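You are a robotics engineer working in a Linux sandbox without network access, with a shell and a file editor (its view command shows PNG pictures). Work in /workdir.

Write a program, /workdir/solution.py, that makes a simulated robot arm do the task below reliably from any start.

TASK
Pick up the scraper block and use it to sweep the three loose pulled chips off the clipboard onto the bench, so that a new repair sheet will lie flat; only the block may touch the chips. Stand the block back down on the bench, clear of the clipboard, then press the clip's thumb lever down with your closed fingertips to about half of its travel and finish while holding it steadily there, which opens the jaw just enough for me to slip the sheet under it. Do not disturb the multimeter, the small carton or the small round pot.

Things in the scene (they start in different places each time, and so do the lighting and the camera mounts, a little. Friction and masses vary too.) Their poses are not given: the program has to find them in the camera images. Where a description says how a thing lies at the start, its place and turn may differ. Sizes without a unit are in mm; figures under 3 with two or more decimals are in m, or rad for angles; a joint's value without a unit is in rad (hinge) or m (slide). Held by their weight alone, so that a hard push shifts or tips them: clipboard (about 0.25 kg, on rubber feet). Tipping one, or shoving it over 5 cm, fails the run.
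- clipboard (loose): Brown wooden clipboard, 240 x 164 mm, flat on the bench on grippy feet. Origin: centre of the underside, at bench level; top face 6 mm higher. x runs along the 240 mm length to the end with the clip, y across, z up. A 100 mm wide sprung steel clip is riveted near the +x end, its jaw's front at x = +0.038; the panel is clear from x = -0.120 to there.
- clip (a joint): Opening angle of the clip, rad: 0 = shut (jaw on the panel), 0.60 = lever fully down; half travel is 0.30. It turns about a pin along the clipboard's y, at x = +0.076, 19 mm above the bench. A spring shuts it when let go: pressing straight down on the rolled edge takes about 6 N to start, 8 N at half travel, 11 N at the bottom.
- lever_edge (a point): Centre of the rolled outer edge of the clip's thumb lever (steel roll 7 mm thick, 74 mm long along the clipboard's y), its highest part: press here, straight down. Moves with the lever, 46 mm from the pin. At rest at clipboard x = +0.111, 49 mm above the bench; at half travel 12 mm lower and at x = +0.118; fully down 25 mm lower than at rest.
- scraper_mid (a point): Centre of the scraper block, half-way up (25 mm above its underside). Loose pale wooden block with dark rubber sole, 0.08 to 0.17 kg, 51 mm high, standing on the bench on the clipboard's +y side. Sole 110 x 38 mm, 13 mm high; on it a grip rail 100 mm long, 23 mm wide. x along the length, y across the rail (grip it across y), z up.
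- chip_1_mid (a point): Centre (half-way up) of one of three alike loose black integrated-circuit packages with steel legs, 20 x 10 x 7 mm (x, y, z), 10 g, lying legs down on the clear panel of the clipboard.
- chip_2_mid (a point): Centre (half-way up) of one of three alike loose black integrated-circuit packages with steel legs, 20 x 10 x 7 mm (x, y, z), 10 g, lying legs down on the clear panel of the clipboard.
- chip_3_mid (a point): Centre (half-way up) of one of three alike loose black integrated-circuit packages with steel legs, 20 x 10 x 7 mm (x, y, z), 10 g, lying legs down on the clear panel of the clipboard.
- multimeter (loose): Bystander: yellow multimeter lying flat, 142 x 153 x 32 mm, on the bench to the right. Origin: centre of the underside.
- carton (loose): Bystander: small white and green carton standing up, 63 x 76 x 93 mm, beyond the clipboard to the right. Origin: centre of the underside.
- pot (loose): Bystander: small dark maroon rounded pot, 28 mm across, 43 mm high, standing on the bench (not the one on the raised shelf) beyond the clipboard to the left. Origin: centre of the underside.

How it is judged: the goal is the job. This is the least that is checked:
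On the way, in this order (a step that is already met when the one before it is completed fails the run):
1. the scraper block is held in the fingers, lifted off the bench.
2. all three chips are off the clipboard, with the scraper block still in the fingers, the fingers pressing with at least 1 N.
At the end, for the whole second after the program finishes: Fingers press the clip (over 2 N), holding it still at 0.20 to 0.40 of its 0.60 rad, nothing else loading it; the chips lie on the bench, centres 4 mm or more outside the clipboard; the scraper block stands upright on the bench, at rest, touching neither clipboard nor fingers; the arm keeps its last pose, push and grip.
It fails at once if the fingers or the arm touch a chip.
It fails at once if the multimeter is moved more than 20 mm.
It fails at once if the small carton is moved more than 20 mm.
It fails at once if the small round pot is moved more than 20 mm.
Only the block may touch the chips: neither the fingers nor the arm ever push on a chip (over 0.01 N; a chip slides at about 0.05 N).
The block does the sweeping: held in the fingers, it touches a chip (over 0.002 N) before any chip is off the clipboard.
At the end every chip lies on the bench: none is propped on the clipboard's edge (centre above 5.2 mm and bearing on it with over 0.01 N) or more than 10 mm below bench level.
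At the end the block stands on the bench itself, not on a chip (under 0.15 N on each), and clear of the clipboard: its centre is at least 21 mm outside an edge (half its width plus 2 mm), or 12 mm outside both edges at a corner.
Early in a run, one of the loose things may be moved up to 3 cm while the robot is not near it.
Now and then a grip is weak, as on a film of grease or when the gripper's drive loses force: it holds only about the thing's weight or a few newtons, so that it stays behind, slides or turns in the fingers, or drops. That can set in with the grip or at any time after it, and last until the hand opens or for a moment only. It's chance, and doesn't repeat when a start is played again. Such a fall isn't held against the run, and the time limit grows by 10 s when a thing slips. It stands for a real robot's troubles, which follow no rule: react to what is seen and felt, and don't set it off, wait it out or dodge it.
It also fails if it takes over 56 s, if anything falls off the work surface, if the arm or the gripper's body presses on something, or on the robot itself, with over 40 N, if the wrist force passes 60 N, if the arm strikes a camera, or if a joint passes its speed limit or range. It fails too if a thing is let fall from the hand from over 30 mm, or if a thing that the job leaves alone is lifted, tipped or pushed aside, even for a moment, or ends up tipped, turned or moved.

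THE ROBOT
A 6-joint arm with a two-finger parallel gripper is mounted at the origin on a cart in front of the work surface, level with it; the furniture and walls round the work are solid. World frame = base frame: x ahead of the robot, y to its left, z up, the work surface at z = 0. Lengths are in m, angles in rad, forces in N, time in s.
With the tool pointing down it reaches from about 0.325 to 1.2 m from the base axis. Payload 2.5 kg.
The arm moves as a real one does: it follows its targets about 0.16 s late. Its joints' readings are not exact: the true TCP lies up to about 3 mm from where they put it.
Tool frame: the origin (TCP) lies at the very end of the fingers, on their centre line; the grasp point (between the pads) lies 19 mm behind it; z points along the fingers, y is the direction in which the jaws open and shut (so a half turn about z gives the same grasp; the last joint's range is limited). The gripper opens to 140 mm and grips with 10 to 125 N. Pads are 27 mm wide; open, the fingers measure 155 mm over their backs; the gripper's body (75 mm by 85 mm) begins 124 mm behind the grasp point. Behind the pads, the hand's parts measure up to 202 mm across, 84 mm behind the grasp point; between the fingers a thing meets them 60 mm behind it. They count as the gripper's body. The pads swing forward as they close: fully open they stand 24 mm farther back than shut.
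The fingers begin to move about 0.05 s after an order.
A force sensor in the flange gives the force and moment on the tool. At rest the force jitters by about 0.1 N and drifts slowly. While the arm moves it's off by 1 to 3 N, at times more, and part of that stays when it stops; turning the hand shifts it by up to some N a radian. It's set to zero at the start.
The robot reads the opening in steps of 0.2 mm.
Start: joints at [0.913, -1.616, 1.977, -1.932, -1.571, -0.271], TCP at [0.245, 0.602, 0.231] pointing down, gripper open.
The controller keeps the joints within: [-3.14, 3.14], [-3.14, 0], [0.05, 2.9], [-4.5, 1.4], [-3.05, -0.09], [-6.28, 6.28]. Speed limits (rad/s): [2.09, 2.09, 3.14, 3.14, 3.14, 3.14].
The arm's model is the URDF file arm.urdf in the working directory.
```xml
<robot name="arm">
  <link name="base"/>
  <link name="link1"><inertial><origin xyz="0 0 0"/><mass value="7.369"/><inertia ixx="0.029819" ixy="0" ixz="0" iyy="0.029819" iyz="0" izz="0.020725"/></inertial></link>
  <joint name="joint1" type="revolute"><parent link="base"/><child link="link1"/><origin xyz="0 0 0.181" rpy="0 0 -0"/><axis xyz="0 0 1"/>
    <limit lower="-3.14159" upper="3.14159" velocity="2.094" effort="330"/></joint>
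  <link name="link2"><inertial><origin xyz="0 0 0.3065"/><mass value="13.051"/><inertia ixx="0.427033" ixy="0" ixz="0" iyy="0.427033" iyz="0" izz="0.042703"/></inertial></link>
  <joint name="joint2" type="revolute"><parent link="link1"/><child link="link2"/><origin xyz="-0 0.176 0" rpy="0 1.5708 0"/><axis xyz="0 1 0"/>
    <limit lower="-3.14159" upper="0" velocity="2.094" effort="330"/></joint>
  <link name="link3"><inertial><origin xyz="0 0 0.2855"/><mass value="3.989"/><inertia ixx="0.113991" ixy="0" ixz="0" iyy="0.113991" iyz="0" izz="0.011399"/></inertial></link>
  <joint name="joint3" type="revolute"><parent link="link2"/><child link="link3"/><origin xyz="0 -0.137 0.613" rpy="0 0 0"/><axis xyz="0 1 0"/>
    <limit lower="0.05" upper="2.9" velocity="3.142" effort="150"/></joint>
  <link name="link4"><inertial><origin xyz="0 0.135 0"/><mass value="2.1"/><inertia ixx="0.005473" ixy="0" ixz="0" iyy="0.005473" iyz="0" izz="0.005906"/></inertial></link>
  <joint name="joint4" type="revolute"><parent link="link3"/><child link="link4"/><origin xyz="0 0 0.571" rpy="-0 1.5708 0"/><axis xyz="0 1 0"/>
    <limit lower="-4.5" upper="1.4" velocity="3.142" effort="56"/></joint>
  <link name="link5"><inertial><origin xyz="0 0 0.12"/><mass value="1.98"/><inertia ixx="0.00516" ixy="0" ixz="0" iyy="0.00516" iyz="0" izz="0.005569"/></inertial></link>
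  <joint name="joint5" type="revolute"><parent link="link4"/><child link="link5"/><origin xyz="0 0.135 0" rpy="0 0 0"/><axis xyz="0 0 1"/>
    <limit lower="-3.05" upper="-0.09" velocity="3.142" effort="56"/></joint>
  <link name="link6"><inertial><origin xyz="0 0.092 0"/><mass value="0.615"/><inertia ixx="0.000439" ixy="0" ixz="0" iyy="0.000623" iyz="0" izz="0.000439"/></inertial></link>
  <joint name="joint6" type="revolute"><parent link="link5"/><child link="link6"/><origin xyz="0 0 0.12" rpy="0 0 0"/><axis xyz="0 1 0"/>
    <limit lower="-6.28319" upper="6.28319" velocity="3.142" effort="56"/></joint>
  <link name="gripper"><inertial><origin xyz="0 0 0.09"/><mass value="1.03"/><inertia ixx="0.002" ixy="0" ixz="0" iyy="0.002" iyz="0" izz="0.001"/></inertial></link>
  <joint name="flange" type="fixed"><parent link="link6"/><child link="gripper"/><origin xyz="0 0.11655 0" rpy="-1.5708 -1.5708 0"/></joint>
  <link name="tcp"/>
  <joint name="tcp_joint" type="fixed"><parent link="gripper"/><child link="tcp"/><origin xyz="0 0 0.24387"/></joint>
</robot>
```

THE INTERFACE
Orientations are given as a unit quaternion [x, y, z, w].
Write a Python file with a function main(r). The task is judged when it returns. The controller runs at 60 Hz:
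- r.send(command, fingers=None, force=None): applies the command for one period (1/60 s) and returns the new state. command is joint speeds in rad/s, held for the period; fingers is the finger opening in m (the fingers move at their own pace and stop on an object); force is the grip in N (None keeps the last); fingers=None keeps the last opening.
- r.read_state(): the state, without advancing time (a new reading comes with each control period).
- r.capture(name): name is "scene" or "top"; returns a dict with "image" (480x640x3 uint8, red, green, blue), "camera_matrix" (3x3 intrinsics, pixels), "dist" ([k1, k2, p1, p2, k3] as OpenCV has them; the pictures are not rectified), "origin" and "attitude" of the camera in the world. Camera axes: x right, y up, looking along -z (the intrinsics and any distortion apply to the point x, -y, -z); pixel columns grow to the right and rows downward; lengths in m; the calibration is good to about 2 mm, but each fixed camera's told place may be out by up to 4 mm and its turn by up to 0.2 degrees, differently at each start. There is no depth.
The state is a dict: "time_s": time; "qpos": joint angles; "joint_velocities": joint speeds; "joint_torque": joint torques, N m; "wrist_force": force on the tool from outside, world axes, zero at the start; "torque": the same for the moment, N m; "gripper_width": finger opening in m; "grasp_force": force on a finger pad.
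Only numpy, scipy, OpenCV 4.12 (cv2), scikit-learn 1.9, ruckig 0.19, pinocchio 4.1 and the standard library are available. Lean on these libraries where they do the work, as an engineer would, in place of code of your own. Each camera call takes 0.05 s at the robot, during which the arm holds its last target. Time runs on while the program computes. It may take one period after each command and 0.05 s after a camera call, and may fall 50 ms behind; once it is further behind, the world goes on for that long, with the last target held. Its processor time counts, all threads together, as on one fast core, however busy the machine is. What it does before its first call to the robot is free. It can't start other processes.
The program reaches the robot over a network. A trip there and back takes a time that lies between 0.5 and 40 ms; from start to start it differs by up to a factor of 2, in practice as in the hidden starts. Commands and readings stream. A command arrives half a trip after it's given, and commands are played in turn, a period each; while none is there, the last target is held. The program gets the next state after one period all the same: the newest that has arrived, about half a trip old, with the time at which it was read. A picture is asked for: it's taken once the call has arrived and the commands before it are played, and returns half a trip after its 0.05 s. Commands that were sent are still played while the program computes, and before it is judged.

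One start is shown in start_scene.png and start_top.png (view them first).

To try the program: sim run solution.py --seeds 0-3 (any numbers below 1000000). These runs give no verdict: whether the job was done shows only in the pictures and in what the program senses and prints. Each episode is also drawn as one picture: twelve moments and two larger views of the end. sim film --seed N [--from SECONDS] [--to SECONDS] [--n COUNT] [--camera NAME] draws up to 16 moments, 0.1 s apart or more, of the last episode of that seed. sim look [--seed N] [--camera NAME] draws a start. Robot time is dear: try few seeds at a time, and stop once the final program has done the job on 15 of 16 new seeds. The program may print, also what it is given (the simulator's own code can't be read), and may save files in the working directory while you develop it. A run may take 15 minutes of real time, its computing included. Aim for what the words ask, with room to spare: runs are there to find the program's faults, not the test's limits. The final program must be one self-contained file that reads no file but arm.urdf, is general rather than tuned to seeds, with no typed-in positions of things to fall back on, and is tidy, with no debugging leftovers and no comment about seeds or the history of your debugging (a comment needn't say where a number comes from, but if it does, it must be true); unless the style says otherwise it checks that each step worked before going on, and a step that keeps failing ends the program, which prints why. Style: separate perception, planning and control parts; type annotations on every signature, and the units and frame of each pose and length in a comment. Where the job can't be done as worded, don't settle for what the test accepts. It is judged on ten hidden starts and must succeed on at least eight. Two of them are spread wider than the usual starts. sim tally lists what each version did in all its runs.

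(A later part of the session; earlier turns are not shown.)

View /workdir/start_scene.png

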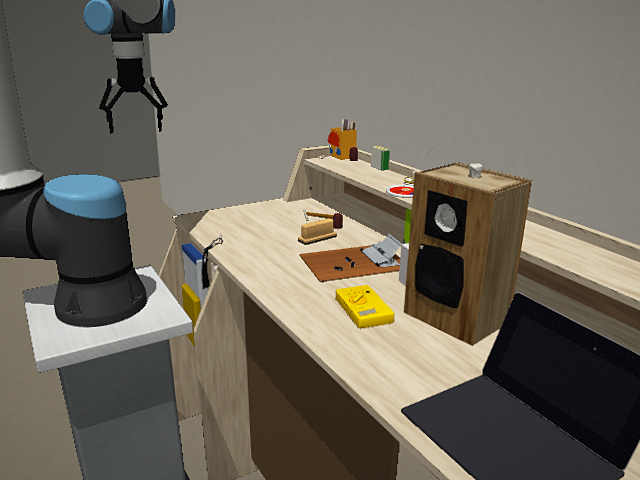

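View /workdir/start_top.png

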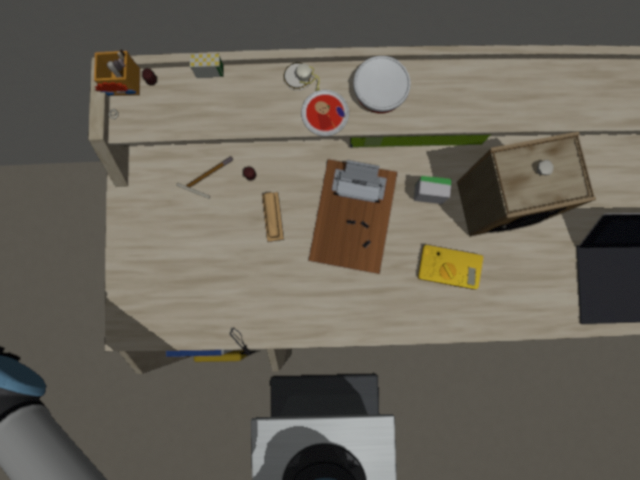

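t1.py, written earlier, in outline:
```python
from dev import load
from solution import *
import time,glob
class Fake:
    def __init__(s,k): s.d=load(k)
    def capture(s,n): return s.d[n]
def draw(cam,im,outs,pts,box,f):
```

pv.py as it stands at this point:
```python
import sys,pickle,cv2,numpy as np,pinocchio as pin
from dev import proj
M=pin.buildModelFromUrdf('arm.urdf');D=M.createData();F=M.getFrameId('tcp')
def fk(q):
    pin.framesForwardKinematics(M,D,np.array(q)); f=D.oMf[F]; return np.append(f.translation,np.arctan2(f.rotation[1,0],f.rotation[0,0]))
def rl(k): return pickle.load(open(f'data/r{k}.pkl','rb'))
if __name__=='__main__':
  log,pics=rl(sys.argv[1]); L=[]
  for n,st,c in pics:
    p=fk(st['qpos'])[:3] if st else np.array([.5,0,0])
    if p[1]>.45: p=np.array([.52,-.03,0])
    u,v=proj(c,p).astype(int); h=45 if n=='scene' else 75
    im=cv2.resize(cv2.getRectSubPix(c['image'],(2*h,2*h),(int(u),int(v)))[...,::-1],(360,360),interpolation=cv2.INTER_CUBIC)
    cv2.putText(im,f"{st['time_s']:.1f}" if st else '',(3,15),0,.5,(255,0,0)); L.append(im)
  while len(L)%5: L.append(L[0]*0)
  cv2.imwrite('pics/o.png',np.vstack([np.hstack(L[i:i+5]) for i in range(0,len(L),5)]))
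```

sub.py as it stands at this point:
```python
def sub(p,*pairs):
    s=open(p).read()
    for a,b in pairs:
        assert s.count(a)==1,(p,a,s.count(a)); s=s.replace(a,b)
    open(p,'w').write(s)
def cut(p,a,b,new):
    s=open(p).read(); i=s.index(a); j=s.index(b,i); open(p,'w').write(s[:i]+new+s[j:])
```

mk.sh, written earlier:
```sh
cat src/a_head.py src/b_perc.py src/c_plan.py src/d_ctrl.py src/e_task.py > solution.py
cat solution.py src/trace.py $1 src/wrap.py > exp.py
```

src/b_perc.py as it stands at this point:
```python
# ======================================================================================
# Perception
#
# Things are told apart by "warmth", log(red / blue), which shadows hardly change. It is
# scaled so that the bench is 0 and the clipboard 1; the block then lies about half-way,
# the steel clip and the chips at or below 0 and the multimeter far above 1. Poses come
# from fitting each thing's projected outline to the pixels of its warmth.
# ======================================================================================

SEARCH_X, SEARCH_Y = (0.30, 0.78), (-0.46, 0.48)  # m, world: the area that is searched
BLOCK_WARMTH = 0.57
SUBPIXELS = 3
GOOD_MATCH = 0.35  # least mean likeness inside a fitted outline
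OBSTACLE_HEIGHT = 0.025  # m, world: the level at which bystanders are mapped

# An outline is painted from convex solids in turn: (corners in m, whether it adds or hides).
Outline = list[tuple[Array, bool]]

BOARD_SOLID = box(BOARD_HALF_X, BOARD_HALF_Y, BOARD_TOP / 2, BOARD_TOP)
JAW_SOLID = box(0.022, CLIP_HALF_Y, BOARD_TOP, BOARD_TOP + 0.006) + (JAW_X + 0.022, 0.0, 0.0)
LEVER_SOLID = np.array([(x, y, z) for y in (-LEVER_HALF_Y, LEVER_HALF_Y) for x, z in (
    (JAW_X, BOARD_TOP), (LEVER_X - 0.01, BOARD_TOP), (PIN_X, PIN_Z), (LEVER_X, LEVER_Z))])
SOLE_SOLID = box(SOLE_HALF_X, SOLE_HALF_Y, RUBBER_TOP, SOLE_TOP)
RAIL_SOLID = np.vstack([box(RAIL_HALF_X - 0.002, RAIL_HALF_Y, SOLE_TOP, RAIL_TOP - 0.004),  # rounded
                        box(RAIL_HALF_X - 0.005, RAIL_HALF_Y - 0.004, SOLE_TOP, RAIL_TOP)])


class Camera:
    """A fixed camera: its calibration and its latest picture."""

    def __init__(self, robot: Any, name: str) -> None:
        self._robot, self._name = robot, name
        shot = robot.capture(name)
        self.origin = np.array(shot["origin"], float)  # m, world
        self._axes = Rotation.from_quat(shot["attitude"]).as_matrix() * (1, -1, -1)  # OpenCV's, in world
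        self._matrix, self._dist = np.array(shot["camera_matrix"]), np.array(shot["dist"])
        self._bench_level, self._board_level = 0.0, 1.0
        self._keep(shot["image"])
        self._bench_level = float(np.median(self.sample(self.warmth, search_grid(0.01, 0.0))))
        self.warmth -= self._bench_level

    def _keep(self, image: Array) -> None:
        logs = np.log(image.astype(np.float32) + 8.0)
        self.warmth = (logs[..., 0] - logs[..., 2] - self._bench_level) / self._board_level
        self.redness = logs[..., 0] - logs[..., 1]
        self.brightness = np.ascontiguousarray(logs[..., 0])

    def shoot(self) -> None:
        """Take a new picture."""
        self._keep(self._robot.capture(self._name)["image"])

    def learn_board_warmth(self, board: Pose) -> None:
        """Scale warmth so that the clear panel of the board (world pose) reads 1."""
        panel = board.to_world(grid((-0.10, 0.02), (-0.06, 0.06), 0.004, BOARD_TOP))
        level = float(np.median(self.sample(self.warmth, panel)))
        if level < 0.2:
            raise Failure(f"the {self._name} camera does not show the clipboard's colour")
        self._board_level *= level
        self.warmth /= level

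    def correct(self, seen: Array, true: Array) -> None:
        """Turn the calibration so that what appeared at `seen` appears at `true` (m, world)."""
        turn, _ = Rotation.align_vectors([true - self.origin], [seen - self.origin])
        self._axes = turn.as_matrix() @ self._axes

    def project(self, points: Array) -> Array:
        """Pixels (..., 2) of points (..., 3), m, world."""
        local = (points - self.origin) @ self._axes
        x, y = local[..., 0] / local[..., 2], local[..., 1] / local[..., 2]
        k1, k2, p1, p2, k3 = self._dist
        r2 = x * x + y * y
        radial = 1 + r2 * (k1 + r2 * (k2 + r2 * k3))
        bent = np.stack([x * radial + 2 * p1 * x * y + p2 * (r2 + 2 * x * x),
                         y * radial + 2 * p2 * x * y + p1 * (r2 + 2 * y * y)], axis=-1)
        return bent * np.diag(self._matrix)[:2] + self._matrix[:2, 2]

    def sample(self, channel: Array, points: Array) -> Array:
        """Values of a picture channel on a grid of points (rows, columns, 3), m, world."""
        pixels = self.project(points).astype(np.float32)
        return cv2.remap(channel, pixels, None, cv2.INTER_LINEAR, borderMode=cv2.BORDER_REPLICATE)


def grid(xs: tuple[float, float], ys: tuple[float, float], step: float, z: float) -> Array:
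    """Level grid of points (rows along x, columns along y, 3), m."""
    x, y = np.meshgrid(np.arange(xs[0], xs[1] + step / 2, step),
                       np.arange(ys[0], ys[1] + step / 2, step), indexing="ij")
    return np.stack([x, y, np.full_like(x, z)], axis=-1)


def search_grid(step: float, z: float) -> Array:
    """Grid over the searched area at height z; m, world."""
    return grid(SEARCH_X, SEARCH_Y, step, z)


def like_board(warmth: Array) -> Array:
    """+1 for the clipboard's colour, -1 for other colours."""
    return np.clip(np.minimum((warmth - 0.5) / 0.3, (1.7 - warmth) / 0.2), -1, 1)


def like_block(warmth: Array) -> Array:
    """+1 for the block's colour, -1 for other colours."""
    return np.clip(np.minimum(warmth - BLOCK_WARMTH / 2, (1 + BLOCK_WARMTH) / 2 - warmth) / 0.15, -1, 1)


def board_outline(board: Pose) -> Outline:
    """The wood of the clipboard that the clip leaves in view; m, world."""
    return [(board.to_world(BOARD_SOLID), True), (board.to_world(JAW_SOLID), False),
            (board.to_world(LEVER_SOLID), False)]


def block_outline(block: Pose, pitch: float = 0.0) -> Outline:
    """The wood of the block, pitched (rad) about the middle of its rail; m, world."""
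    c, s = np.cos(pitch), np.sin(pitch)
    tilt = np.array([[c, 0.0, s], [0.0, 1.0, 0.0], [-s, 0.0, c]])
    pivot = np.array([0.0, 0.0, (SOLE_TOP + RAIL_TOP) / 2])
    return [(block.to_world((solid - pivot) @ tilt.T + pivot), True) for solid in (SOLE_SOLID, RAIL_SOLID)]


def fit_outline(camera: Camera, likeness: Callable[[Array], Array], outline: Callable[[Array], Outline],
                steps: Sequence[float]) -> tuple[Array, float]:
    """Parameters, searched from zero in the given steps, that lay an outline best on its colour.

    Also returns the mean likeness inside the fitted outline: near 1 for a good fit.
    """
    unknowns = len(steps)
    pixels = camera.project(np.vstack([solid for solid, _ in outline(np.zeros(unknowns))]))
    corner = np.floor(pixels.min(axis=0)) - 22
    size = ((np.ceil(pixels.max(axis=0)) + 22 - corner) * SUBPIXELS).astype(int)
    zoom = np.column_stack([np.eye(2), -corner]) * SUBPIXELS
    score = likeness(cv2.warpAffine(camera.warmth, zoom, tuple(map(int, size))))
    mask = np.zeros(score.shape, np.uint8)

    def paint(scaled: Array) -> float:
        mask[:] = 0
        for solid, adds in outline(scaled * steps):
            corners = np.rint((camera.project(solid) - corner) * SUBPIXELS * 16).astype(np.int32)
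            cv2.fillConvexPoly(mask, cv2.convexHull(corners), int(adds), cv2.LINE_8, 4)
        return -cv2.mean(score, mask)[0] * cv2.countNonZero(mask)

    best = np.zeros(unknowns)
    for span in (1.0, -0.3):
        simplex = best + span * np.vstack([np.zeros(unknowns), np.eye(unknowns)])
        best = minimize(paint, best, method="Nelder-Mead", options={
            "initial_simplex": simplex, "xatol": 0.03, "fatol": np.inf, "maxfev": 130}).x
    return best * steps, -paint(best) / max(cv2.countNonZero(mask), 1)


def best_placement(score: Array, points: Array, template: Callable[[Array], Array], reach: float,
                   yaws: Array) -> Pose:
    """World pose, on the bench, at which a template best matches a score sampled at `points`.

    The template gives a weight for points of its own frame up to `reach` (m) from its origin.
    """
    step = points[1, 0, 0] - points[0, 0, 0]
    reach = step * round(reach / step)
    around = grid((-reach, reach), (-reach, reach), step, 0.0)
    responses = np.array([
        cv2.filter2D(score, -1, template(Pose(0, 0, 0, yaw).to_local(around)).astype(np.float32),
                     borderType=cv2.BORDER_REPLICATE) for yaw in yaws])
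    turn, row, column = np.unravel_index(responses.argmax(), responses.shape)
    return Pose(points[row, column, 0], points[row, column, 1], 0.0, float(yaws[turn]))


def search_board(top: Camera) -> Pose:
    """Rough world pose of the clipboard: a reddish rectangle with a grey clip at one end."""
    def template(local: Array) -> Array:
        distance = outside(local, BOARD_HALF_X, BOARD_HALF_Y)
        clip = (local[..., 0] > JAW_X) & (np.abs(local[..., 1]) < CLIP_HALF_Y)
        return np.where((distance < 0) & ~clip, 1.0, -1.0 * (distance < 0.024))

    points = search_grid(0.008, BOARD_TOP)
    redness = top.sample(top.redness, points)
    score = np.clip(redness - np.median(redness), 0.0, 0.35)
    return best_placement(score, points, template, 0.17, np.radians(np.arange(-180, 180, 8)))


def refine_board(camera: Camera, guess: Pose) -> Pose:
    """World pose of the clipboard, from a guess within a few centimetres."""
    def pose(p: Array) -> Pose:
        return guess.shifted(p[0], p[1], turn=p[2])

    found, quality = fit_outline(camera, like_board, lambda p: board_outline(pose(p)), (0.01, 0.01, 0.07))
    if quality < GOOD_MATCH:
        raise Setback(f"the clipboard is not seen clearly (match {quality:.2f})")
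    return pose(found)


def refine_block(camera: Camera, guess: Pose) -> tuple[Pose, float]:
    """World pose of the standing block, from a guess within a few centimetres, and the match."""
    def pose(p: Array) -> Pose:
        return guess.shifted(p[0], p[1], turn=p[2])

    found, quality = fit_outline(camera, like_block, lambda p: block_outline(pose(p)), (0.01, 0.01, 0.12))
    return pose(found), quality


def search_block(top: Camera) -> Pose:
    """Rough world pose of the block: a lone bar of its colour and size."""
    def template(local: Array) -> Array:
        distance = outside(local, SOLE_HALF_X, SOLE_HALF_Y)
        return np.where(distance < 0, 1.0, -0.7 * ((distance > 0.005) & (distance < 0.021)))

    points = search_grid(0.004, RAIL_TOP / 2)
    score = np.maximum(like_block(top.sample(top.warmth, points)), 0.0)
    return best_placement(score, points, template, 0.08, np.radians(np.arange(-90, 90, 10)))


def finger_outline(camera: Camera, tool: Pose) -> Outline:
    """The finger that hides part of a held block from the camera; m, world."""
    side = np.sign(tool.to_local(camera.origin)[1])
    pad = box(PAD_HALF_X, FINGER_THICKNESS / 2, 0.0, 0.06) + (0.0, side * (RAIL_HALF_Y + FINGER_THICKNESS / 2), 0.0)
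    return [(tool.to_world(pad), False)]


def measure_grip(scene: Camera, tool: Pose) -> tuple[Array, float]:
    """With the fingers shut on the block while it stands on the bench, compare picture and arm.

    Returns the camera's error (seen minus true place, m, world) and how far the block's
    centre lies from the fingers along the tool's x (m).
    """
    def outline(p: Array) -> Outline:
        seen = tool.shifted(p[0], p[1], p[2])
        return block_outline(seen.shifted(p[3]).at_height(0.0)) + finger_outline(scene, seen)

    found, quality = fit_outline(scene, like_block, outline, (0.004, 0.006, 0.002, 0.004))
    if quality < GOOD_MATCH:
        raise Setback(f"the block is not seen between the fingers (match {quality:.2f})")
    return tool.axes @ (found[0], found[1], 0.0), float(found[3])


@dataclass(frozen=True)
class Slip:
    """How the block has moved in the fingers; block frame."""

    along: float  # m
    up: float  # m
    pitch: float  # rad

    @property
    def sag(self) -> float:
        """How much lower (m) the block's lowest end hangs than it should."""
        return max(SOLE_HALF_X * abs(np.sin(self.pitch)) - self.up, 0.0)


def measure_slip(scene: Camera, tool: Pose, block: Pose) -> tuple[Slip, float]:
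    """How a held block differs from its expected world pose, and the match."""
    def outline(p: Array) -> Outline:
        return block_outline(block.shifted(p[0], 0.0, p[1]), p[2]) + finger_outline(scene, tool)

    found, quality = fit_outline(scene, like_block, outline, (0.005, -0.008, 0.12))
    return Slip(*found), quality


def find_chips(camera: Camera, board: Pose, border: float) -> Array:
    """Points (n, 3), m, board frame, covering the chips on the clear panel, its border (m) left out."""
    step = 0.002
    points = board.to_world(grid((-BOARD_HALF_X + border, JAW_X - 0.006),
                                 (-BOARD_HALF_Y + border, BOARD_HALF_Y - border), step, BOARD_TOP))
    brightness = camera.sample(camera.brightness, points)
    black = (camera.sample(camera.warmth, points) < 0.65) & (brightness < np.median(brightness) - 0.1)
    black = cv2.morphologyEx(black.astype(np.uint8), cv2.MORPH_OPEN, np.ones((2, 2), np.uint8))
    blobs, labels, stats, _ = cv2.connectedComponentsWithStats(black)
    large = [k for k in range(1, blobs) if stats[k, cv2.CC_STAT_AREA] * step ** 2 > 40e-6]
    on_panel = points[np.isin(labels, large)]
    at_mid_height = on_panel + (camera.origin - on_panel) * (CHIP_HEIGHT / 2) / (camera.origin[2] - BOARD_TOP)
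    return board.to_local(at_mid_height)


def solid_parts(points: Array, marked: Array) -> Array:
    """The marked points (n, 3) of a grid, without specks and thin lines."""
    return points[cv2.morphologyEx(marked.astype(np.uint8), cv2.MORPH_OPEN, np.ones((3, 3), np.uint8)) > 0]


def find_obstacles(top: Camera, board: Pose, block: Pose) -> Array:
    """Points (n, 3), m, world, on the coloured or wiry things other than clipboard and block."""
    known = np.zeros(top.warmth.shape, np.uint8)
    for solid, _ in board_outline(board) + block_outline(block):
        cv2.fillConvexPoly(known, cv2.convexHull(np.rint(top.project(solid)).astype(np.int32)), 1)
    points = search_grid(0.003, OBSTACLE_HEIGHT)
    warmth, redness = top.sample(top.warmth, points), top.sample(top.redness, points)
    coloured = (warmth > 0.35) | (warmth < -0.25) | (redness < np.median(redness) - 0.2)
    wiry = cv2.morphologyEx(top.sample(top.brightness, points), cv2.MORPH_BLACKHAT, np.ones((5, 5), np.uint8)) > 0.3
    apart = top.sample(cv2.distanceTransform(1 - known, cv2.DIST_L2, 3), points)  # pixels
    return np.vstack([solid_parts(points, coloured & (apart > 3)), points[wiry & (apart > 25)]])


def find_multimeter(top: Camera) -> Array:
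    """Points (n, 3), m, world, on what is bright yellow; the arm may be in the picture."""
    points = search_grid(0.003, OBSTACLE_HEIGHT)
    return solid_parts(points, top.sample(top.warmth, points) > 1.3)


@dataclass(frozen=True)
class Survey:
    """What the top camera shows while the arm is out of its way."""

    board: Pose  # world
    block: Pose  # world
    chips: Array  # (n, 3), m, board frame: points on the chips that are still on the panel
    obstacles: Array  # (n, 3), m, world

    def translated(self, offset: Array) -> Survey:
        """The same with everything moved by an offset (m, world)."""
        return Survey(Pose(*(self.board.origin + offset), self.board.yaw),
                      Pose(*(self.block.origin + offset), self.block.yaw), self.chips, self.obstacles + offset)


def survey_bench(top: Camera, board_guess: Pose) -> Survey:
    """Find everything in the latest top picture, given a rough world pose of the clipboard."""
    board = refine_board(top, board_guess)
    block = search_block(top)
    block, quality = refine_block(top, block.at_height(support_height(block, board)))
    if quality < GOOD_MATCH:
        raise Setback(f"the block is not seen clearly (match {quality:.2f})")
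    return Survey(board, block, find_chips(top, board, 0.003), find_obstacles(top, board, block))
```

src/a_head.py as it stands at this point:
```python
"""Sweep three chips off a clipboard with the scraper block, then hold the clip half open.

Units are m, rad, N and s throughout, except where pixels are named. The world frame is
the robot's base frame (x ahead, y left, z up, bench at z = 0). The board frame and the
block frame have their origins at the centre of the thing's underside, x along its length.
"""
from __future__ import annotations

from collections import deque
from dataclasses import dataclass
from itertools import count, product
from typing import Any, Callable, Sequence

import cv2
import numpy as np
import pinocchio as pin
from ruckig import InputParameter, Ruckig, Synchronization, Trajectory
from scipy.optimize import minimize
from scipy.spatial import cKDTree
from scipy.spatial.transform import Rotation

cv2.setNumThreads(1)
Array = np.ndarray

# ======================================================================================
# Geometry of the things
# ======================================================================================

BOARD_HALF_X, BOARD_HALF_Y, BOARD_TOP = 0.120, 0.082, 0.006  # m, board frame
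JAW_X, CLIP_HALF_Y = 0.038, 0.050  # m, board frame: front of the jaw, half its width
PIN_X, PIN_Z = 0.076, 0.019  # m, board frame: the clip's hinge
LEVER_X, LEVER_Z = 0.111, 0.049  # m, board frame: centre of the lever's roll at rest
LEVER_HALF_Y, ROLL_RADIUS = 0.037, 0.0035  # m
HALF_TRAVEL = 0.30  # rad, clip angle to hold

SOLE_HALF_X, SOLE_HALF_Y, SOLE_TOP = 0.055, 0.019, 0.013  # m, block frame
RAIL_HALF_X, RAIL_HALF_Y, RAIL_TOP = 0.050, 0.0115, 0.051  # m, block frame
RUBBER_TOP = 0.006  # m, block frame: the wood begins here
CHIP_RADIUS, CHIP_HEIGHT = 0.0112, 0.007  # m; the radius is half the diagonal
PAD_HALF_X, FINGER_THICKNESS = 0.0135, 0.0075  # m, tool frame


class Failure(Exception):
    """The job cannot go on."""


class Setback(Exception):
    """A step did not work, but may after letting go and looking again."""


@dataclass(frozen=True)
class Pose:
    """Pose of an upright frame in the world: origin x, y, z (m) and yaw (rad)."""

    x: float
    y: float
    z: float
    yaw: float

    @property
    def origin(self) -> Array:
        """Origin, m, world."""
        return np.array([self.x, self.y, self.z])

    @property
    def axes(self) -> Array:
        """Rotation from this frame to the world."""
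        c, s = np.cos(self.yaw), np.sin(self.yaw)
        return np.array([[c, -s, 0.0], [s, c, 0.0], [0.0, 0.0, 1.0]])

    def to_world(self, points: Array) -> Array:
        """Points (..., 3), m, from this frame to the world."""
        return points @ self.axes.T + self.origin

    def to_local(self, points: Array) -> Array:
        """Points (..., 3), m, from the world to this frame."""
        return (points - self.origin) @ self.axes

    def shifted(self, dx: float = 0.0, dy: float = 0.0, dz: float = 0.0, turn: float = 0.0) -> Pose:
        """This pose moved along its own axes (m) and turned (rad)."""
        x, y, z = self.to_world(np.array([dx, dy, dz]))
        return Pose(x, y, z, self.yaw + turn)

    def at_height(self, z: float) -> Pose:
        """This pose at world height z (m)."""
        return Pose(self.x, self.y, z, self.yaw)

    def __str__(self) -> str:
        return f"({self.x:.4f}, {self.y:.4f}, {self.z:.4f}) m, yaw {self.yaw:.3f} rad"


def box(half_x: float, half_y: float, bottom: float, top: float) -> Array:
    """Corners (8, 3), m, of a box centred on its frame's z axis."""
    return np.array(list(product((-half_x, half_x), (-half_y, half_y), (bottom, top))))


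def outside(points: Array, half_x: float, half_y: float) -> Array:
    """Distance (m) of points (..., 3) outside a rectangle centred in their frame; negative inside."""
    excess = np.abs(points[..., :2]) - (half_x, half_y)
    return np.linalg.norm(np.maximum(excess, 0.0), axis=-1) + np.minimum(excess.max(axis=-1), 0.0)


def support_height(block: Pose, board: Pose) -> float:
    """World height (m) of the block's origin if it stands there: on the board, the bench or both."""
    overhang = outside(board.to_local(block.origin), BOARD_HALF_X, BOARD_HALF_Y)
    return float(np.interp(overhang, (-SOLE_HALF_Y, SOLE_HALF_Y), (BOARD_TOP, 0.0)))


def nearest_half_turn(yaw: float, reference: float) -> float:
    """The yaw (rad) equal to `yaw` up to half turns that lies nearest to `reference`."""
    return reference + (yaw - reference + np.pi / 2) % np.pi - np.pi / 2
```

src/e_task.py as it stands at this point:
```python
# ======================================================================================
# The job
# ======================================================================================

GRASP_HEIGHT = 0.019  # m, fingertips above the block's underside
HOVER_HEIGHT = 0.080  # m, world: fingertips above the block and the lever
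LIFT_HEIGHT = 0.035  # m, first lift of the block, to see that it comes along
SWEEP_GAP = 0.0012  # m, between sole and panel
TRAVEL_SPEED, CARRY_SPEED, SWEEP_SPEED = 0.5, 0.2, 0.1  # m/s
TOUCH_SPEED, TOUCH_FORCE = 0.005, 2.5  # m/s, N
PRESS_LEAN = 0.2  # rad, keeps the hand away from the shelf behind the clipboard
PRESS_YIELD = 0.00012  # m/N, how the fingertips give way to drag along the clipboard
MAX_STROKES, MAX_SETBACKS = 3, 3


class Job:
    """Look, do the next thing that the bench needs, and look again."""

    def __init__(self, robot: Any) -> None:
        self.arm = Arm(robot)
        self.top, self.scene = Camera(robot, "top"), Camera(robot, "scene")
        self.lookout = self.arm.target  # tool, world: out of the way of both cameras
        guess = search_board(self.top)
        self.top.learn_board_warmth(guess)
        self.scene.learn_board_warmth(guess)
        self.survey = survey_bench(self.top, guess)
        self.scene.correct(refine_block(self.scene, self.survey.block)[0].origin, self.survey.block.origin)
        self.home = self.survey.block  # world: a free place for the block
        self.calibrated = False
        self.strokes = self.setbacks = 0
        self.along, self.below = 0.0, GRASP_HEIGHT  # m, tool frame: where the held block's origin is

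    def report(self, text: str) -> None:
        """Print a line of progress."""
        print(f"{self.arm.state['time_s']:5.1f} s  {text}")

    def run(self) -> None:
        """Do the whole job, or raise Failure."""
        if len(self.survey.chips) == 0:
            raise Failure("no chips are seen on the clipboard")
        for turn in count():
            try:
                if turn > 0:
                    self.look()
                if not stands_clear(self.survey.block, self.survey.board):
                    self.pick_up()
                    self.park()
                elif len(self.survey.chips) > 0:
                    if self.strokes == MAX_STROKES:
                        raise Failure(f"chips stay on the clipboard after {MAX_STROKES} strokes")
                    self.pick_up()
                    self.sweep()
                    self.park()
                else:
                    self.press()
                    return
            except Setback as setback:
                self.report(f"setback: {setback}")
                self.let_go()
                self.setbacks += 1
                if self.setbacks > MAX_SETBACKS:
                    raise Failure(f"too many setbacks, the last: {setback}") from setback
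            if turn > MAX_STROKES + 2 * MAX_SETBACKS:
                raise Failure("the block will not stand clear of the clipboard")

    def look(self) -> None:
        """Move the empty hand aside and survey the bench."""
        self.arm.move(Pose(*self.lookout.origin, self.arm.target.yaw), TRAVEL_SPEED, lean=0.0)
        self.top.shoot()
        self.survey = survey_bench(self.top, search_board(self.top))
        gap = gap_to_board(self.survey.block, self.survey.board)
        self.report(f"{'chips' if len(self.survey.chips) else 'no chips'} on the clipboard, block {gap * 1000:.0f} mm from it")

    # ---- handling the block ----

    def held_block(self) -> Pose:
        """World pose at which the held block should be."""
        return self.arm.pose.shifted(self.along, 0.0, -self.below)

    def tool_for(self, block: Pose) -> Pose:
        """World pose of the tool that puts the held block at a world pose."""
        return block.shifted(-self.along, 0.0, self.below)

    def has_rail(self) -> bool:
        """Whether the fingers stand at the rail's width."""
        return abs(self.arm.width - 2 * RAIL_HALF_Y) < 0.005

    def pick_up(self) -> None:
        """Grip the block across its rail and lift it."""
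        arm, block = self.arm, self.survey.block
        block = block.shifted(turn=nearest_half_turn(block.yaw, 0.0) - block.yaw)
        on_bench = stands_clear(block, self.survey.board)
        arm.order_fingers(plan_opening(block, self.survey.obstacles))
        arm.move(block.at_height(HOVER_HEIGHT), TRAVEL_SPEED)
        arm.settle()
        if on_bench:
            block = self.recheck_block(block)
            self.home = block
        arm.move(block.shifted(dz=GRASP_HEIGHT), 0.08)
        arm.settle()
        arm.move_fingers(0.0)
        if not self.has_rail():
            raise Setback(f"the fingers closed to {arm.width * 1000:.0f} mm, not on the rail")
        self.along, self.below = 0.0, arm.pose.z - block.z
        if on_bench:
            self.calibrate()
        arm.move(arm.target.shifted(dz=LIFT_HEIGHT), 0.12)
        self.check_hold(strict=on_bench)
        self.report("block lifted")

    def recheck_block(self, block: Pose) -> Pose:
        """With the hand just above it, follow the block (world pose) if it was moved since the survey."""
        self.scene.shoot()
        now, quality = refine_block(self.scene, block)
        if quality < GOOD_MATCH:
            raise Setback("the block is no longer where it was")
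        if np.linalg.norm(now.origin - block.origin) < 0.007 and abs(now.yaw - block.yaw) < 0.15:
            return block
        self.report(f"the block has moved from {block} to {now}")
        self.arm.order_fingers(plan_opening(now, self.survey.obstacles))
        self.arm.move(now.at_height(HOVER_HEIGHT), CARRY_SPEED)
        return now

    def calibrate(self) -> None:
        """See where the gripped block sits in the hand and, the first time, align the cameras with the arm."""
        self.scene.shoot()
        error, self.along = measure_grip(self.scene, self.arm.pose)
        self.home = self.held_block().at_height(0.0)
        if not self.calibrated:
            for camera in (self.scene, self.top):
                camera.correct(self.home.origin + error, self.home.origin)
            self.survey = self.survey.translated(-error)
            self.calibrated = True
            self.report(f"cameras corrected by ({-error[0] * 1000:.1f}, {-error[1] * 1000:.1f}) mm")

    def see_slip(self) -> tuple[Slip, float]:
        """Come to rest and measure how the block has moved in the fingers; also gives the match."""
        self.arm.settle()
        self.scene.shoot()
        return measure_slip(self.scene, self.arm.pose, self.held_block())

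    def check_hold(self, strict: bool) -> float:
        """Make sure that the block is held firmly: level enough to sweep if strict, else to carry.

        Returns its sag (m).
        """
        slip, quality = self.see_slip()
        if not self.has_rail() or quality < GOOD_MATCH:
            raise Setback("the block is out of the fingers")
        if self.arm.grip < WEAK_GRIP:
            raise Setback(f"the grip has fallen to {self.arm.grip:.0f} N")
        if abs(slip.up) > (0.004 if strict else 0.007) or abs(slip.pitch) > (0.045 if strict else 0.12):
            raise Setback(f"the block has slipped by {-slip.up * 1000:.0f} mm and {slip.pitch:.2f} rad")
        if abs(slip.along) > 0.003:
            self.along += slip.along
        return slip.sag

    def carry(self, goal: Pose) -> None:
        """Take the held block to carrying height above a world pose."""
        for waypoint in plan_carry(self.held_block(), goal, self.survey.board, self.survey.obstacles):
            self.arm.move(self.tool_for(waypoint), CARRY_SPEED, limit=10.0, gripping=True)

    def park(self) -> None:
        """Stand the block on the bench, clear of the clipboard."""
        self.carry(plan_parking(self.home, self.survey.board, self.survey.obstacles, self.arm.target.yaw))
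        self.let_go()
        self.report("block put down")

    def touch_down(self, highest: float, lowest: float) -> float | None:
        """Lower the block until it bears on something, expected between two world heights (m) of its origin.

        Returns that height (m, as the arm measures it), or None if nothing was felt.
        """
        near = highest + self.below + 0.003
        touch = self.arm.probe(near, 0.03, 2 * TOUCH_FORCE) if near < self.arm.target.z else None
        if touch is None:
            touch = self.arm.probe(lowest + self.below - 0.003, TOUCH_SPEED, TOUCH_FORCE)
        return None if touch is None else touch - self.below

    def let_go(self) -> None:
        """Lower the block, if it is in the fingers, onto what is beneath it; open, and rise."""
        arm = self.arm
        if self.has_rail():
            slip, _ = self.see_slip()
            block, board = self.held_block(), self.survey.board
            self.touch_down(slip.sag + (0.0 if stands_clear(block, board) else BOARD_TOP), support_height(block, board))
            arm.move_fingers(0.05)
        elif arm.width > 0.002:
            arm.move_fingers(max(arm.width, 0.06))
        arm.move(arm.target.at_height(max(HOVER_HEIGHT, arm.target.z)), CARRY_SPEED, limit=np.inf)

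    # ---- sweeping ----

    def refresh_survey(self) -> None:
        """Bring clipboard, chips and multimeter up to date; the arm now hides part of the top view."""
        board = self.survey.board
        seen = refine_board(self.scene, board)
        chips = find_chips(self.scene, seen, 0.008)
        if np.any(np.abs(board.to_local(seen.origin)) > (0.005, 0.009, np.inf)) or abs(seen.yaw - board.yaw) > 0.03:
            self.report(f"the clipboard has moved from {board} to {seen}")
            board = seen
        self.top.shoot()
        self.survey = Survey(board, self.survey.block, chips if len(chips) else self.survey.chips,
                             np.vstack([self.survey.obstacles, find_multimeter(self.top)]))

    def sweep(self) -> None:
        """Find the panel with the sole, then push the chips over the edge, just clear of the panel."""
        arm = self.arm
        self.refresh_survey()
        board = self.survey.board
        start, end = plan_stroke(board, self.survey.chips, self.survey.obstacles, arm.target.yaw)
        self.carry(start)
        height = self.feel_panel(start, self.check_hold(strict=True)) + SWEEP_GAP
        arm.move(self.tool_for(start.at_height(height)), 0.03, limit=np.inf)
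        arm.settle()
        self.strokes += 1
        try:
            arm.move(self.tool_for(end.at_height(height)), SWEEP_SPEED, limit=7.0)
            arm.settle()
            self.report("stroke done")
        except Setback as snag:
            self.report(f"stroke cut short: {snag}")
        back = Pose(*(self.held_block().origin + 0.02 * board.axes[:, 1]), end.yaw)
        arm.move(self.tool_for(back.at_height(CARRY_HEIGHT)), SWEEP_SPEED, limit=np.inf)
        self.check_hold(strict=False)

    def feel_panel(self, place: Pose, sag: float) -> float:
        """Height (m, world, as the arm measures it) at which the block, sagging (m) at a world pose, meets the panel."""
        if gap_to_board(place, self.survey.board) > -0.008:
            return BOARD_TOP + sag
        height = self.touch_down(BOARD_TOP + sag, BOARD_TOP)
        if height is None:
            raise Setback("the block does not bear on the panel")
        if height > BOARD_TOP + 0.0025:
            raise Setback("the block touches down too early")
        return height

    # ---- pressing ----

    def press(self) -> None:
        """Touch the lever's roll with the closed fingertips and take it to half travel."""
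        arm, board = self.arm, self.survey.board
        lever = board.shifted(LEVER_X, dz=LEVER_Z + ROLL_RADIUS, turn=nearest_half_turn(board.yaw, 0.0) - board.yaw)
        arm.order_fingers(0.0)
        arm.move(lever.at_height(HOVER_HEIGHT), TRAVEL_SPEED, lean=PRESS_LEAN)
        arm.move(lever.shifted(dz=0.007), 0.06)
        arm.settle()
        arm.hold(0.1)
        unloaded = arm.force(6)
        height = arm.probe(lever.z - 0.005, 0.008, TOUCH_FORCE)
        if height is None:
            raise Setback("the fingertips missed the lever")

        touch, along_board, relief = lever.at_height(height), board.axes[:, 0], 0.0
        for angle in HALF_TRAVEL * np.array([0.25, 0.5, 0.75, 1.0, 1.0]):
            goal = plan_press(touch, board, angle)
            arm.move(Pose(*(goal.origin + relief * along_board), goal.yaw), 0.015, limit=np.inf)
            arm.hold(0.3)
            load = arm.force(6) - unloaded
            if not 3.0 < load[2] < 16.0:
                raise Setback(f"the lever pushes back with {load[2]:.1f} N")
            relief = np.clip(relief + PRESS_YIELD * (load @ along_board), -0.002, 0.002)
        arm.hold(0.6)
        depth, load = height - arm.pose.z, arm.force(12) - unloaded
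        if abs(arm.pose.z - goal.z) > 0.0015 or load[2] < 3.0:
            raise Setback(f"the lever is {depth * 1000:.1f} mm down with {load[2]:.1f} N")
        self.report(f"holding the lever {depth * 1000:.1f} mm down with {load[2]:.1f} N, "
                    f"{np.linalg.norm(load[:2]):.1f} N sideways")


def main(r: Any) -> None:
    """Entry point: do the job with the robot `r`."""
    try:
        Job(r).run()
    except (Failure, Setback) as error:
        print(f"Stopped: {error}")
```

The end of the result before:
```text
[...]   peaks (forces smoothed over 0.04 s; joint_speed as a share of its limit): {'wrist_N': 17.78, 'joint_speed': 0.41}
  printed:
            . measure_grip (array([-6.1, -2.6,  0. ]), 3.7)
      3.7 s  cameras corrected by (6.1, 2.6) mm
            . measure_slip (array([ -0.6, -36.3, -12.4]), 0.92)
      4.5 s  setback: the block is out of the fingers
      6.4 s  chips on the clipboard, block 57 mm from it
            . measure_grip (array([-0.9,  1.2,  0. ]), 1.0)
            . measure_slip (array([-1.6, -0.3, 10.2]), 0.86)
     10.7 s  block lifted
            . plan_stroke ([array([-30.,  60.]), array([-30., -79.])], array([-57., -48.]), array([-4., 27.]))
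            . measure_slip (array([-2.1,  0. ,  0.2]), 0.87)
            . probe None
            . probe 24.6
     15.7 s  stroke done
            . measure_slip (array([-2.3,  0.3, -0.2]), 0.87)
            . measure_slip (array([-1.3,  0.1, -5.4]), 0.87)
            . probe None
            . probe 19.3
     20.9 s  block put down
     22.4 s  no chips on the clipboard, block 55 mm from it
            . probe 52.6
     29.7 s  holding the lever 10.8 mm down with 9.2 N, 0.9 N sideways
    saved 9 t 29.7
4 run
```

```bash
cd /workdir; cat > t4.py <<'E'
from t1 import *
from pv import rl,fk
import sys
class Fk:
    def capture(s,n): return s.c[n]
R=[]
for k in sys.argv[1:]:
    log,pics=rl(k); f=Fk(); f.c={'top':pics[0][2],'scene':pics[1][2]}
    top,sc=Camera(f,'top'),Camera(f,'scene'); g=search_board(top); top.learn_board_warmth(g); sc.learn_board_warmth(g); s=survey_bench(top,g)
    sc.correct(refine_block(sc,s.block)[0].origin,s.block.origin)
    i=[i for i in range(2,len(pics)-2) if pics[i][0]=='top' and fk(pics[i][1]['qpos'])[2]<.1][0]
    f.c['scene']=pics[i-1][2]; sc.shoot(); b=refine_board(sc,s.board); c=find_chips(sc,b,.008)
    print(k,len(c),(c.min(0)*1e3).round(),(c.max(0)*1e3).round(),(s.chips.min(0)*1e3).round(),(s.chips.max(0)*1e3).round())
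    u,v=sc.project(b.origin).astype(int); bx=(u-60,u+60,v-35,v+35)
    cm=cv2.applyColorMap(np.clip((sc.warmth+.2)/1.6*255,0,255).astype(np.uint8),cv2.COLORMAP_TURBO)[...,::-1]
    R.append(np.hstack([draw(sc,f.c['scene']['image'],board_outline(b)[:1],b.to_world(c),bx,4),draw(sc,cm,[],c[:0],bx,4)]))
if len(R)%2: R.append(R[0]*0)
cv2.imwrite('pics/o.png',np.vstack([np.hstack(R[i:i+2]) for i in range(0,len(R),2)]))
E
python t4.py 6 8 7 9 2 5
```

View /workdir/pics/o.png

```text
6 340 [-114.  -43.   10.] [-2. 42. 10.] [-57. -39.  10.] [-7. 21. 10.]
8 381 [-117.  -46.   10.] [-10.  67.  10.] [-73. -41.  10.] [-15.  13.  10.]
7 290 [-79. -47.  10.] [-4. 33. 10.] [-77. -41.  10.] [-11.  25.  10.]
9 320 [-57. -46.  10.] [-6. 27. 10.] [-55. -39.  10.] [-7. 15. 10.]
2 366 [-66. -53.  10.] [-9. 25. 10.] [-63. -47.  10.] [-13.  17.  10.]
5 260 [-77. -50.  10.] [-13.  33.  10.] [-77. -49.  10.] [-17.  25.  10.]
```

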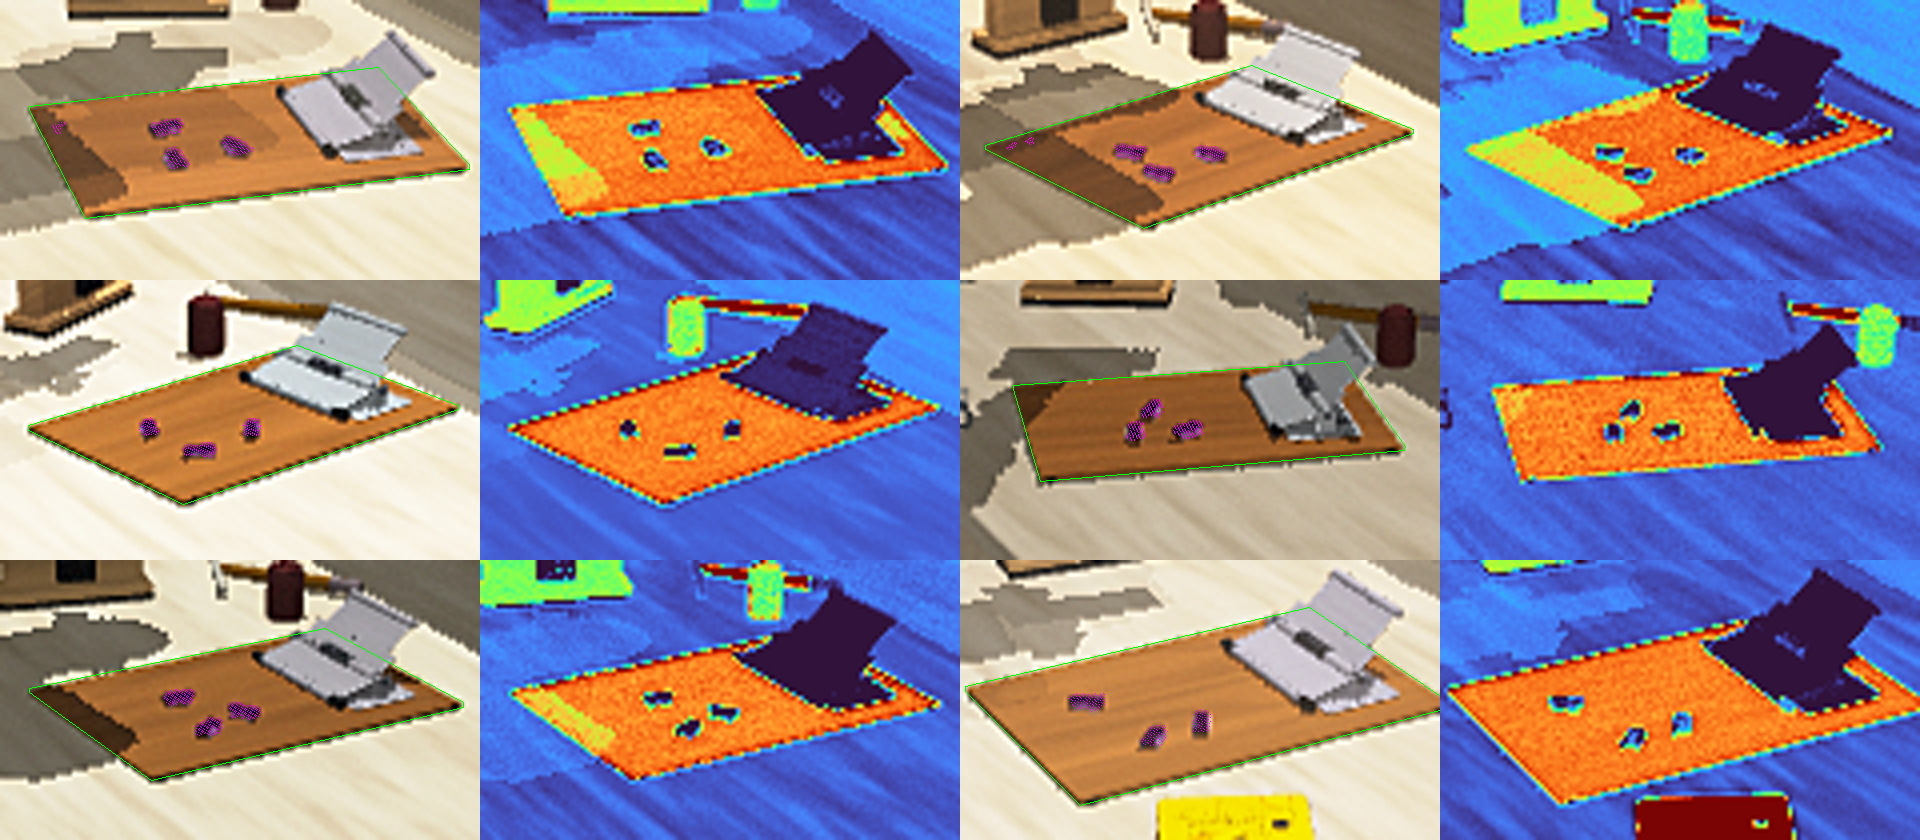

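```bash
cd /workdir; python - <<'E'
from sub import *
P='src/b_perc.py'
sub(P,("        self._bench_level, self._board_level = 0.0, 1.0\n","        self._black_level = float(np.percentile(cv2.blur(shot[\"image\"], (5, 5)), 1))\n        self._bench_level, self._board_level = 0.0, 1.0\n"),
("np.log(image.astype(np.float32) + 8.0)","np.log(np.maximum(image.astype(np.float32) - self._black_level, 0.0) + 12.0)"),
("""    brightness = camera.sample(camera.brightness, points)
    black = (camera.sample(camera.warmth, points) < 0.65) & (brightness < np.median(brightness) - 0.1)
    black = cv2.morphologyEx(black.astype(np.uint8), cv2.MORPH_OPEN, np.ones((2, 2), np.uint8))
    blobs, labels, stats, _ = cv2.connectedComponentsWithStats(black)
    large = [k for k in range(1, blobs) if stats[k, cv2.CC_STAT_AREA] * step ** 2 > 40e-6]
""","""    warmth, brightness = camera.sample(camera.warmth, points), camera.sample(camera.brightness, points)
    around = median_filter(warmth[::3, ::3], 9).repeat(3, axis=0).repeat(3, axis=1)[:len(warmth), :warmth.shape[1]]
    black = binary_opening((warmth < 0.65 * around) & (brightness < np.median(brightness) - 0.1), np.ones((2, 2)))
    blobs, labels, stats, _ = cv2.connectedComponentsWithStats(black.astype(np.uint8))
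    large = [k for k in range(1, blobs) if stats[k, cv2.CC_STAT_AREA] * step ** 2 > 40e-6
             and np.min(warmth[labels == k] / around[labels == k]) < 0.55]
"""),
("points[cv2.morphologyEx(marked.astype(np.uint8), cv2.MORPH_OPEN, np.ones((3, 3), np.uint8)) > 0]","points[binary_opening(marked, np.ones((3, 3)))]"))
sub('src/a_head.py',("from scipy.optimize","from scipy.ndimage import binary_opening, median_filter\nfrom scipy.optimize"))
T='src/e_task.py'
sub(T,("0.045 if strict","0.06 if strict"),("BOARD_TOP + 0.0025","BOARD_TOP + 0.0015"),
("touch, along_board, relief = lever.at_height(height), board.axes[:, 0], 0.0","touch, along_board = lever.at_height(height), board.axes[:, 0]\n        trim = np.zeros(3)  # m, world: relieves drag and makes up for the arm's give"),
("goal.origin + relief * along_board","goal.origin + trim"),
("            relief = np.clip(relief + PRESS_YIELD * (load @ along_board), -0.002, 0.002)\n","            trim += PRESS_YIELD * (load @ along_board) * along_board + (0.0, 0.0, 0.7 * (goal.z - arm.pose.z))\n            trim = np.clip(trim, -0.002, 0.002)\n"))
E
sh mk.sh; python t4.py 6 8 7 9 2 5; cat > t5.py <<'E'
from t1 import *
for k in range(12):
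    r=Fake(k); top,sc=Camera(r,'top'),Camera(r,'scene'); g=search_board(top); top.learn_board_warmth(g); sc.learn_board_warmth(g); s=survey_bench(top,g)
    c=find_chips(sc,refine_board(sc,s.board),.008)
    lv=[round(float(np.median(c.sample(c.warmth,s.block.to_world(grid((-.04,.04),(-.004,.004),.002,.04))))),2) for c in (top,sc)]
    L=s.board.to_world(grid((-.1,.02),(-.07,.07),.002,.006)); w=top.sample(top.warmth,L)
    n,lab=cv2.connectedComponents((w<.65).astype(np.uint8))
    mm=find_multimeter(top)
    print(k,top._black_level,sc._black_level,len(s.chips),len(c),len(s.obstacles),len(mm),lv,[round(float(w[lab==i].min()),2) for i in range(1,n)],round(refine_block(top,s.block)[1],2),round(refine_block(sc,s.block)[1],2),np.round(cKDTree(s.obstacles[:,:2]).query(footprint(s.block)[:,:2])[0].min(),3))
E
python t5.py
```

View /workdir/pics/o.png

```text
6 309 [-60. -45.  10.] [-6. 26. 10.] [-57. -41.  10.] [-9. 17. 10.]
8 332 [-77. -48.  10.] [-12.  17.  10.] [-75. -43.  10.] [-17.  11.  10.]
7 284 [-79. -49.  10.] [-6. 31. 10.] [-77. -43.  10.] [-13.  23.  10.]
9 315 [-59. -48.  10.] [-8. 25. 10.] [-57. -41.  10.] [-9. 13. 10.]
2 355 [-68. -55.  10.] [-11.  23.  10.] [-65. -49.  10.] [-15.  15.  10.]
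5 263 [-79. -52.  10.] [-13.  31.  10.] [-79. -49.  10.] [-21.  23.  10.]
0 20.0 8.0 108 315 4640 982 [0.5, 0.56] [0.1, -0.01, 0.03] 0.79 0.9 0.054
1 21.0 15.0 126 343 3820 1005 [0.52, 0.55] [0.01, 0.02, 0.06] 0.79 0.93 0.035
2 16.0 9.0 130 345 3424 991 [0.56, 0.58] [-0.02, 0.03, -0.04] 0.8 0.92 0.059
3 18.0 8.0 167 346 4289 995 [0.5, 0.54] [-0.09, -0.12, -0.13] 0.79 0.89 0.097
4 20.0 9.0 107 307 5002 947 [0.56, 0.6] [0.12, 0.19, 0.12] 0.77 0.89 0.068
5 13.0 8.0 146 277 4639 898 [0.53, 0.56] [0.06, 0.07, -0.01] 0.76 0.9 0.063
6 22.0 8.0 112 262 3511 927 [0.47, 0.58] [0.2, 0.22, 0.26] 0.73 0.91 0.126
7 11.0 11.0 150 325 3797 963 [0.58, 0.66] [-0.15, -0.14, -0.08] 0.79 0.83 0.117
8 14.0 17.0 138 348 4989 908 [0.4, 0.63] [0.07, 0.03, 0.04] 0.73 0.88 0.063
9 18.0 8.0 148 290 4636 960 [0.53, 0.61] [-0.05, -0.13, -0.04] 0.78 0.89 0.052
10 29.0 11.0 112 332 4766 993 [0.55, 0.62] [0.11, 0.21, 0.18] 0.81 0.88 0.129
11 23.0 6.0 126 307 4390 998 [0.53, 0.57] [-0.05, 0.03, -0.0] 0.76 0.88 0.11
```

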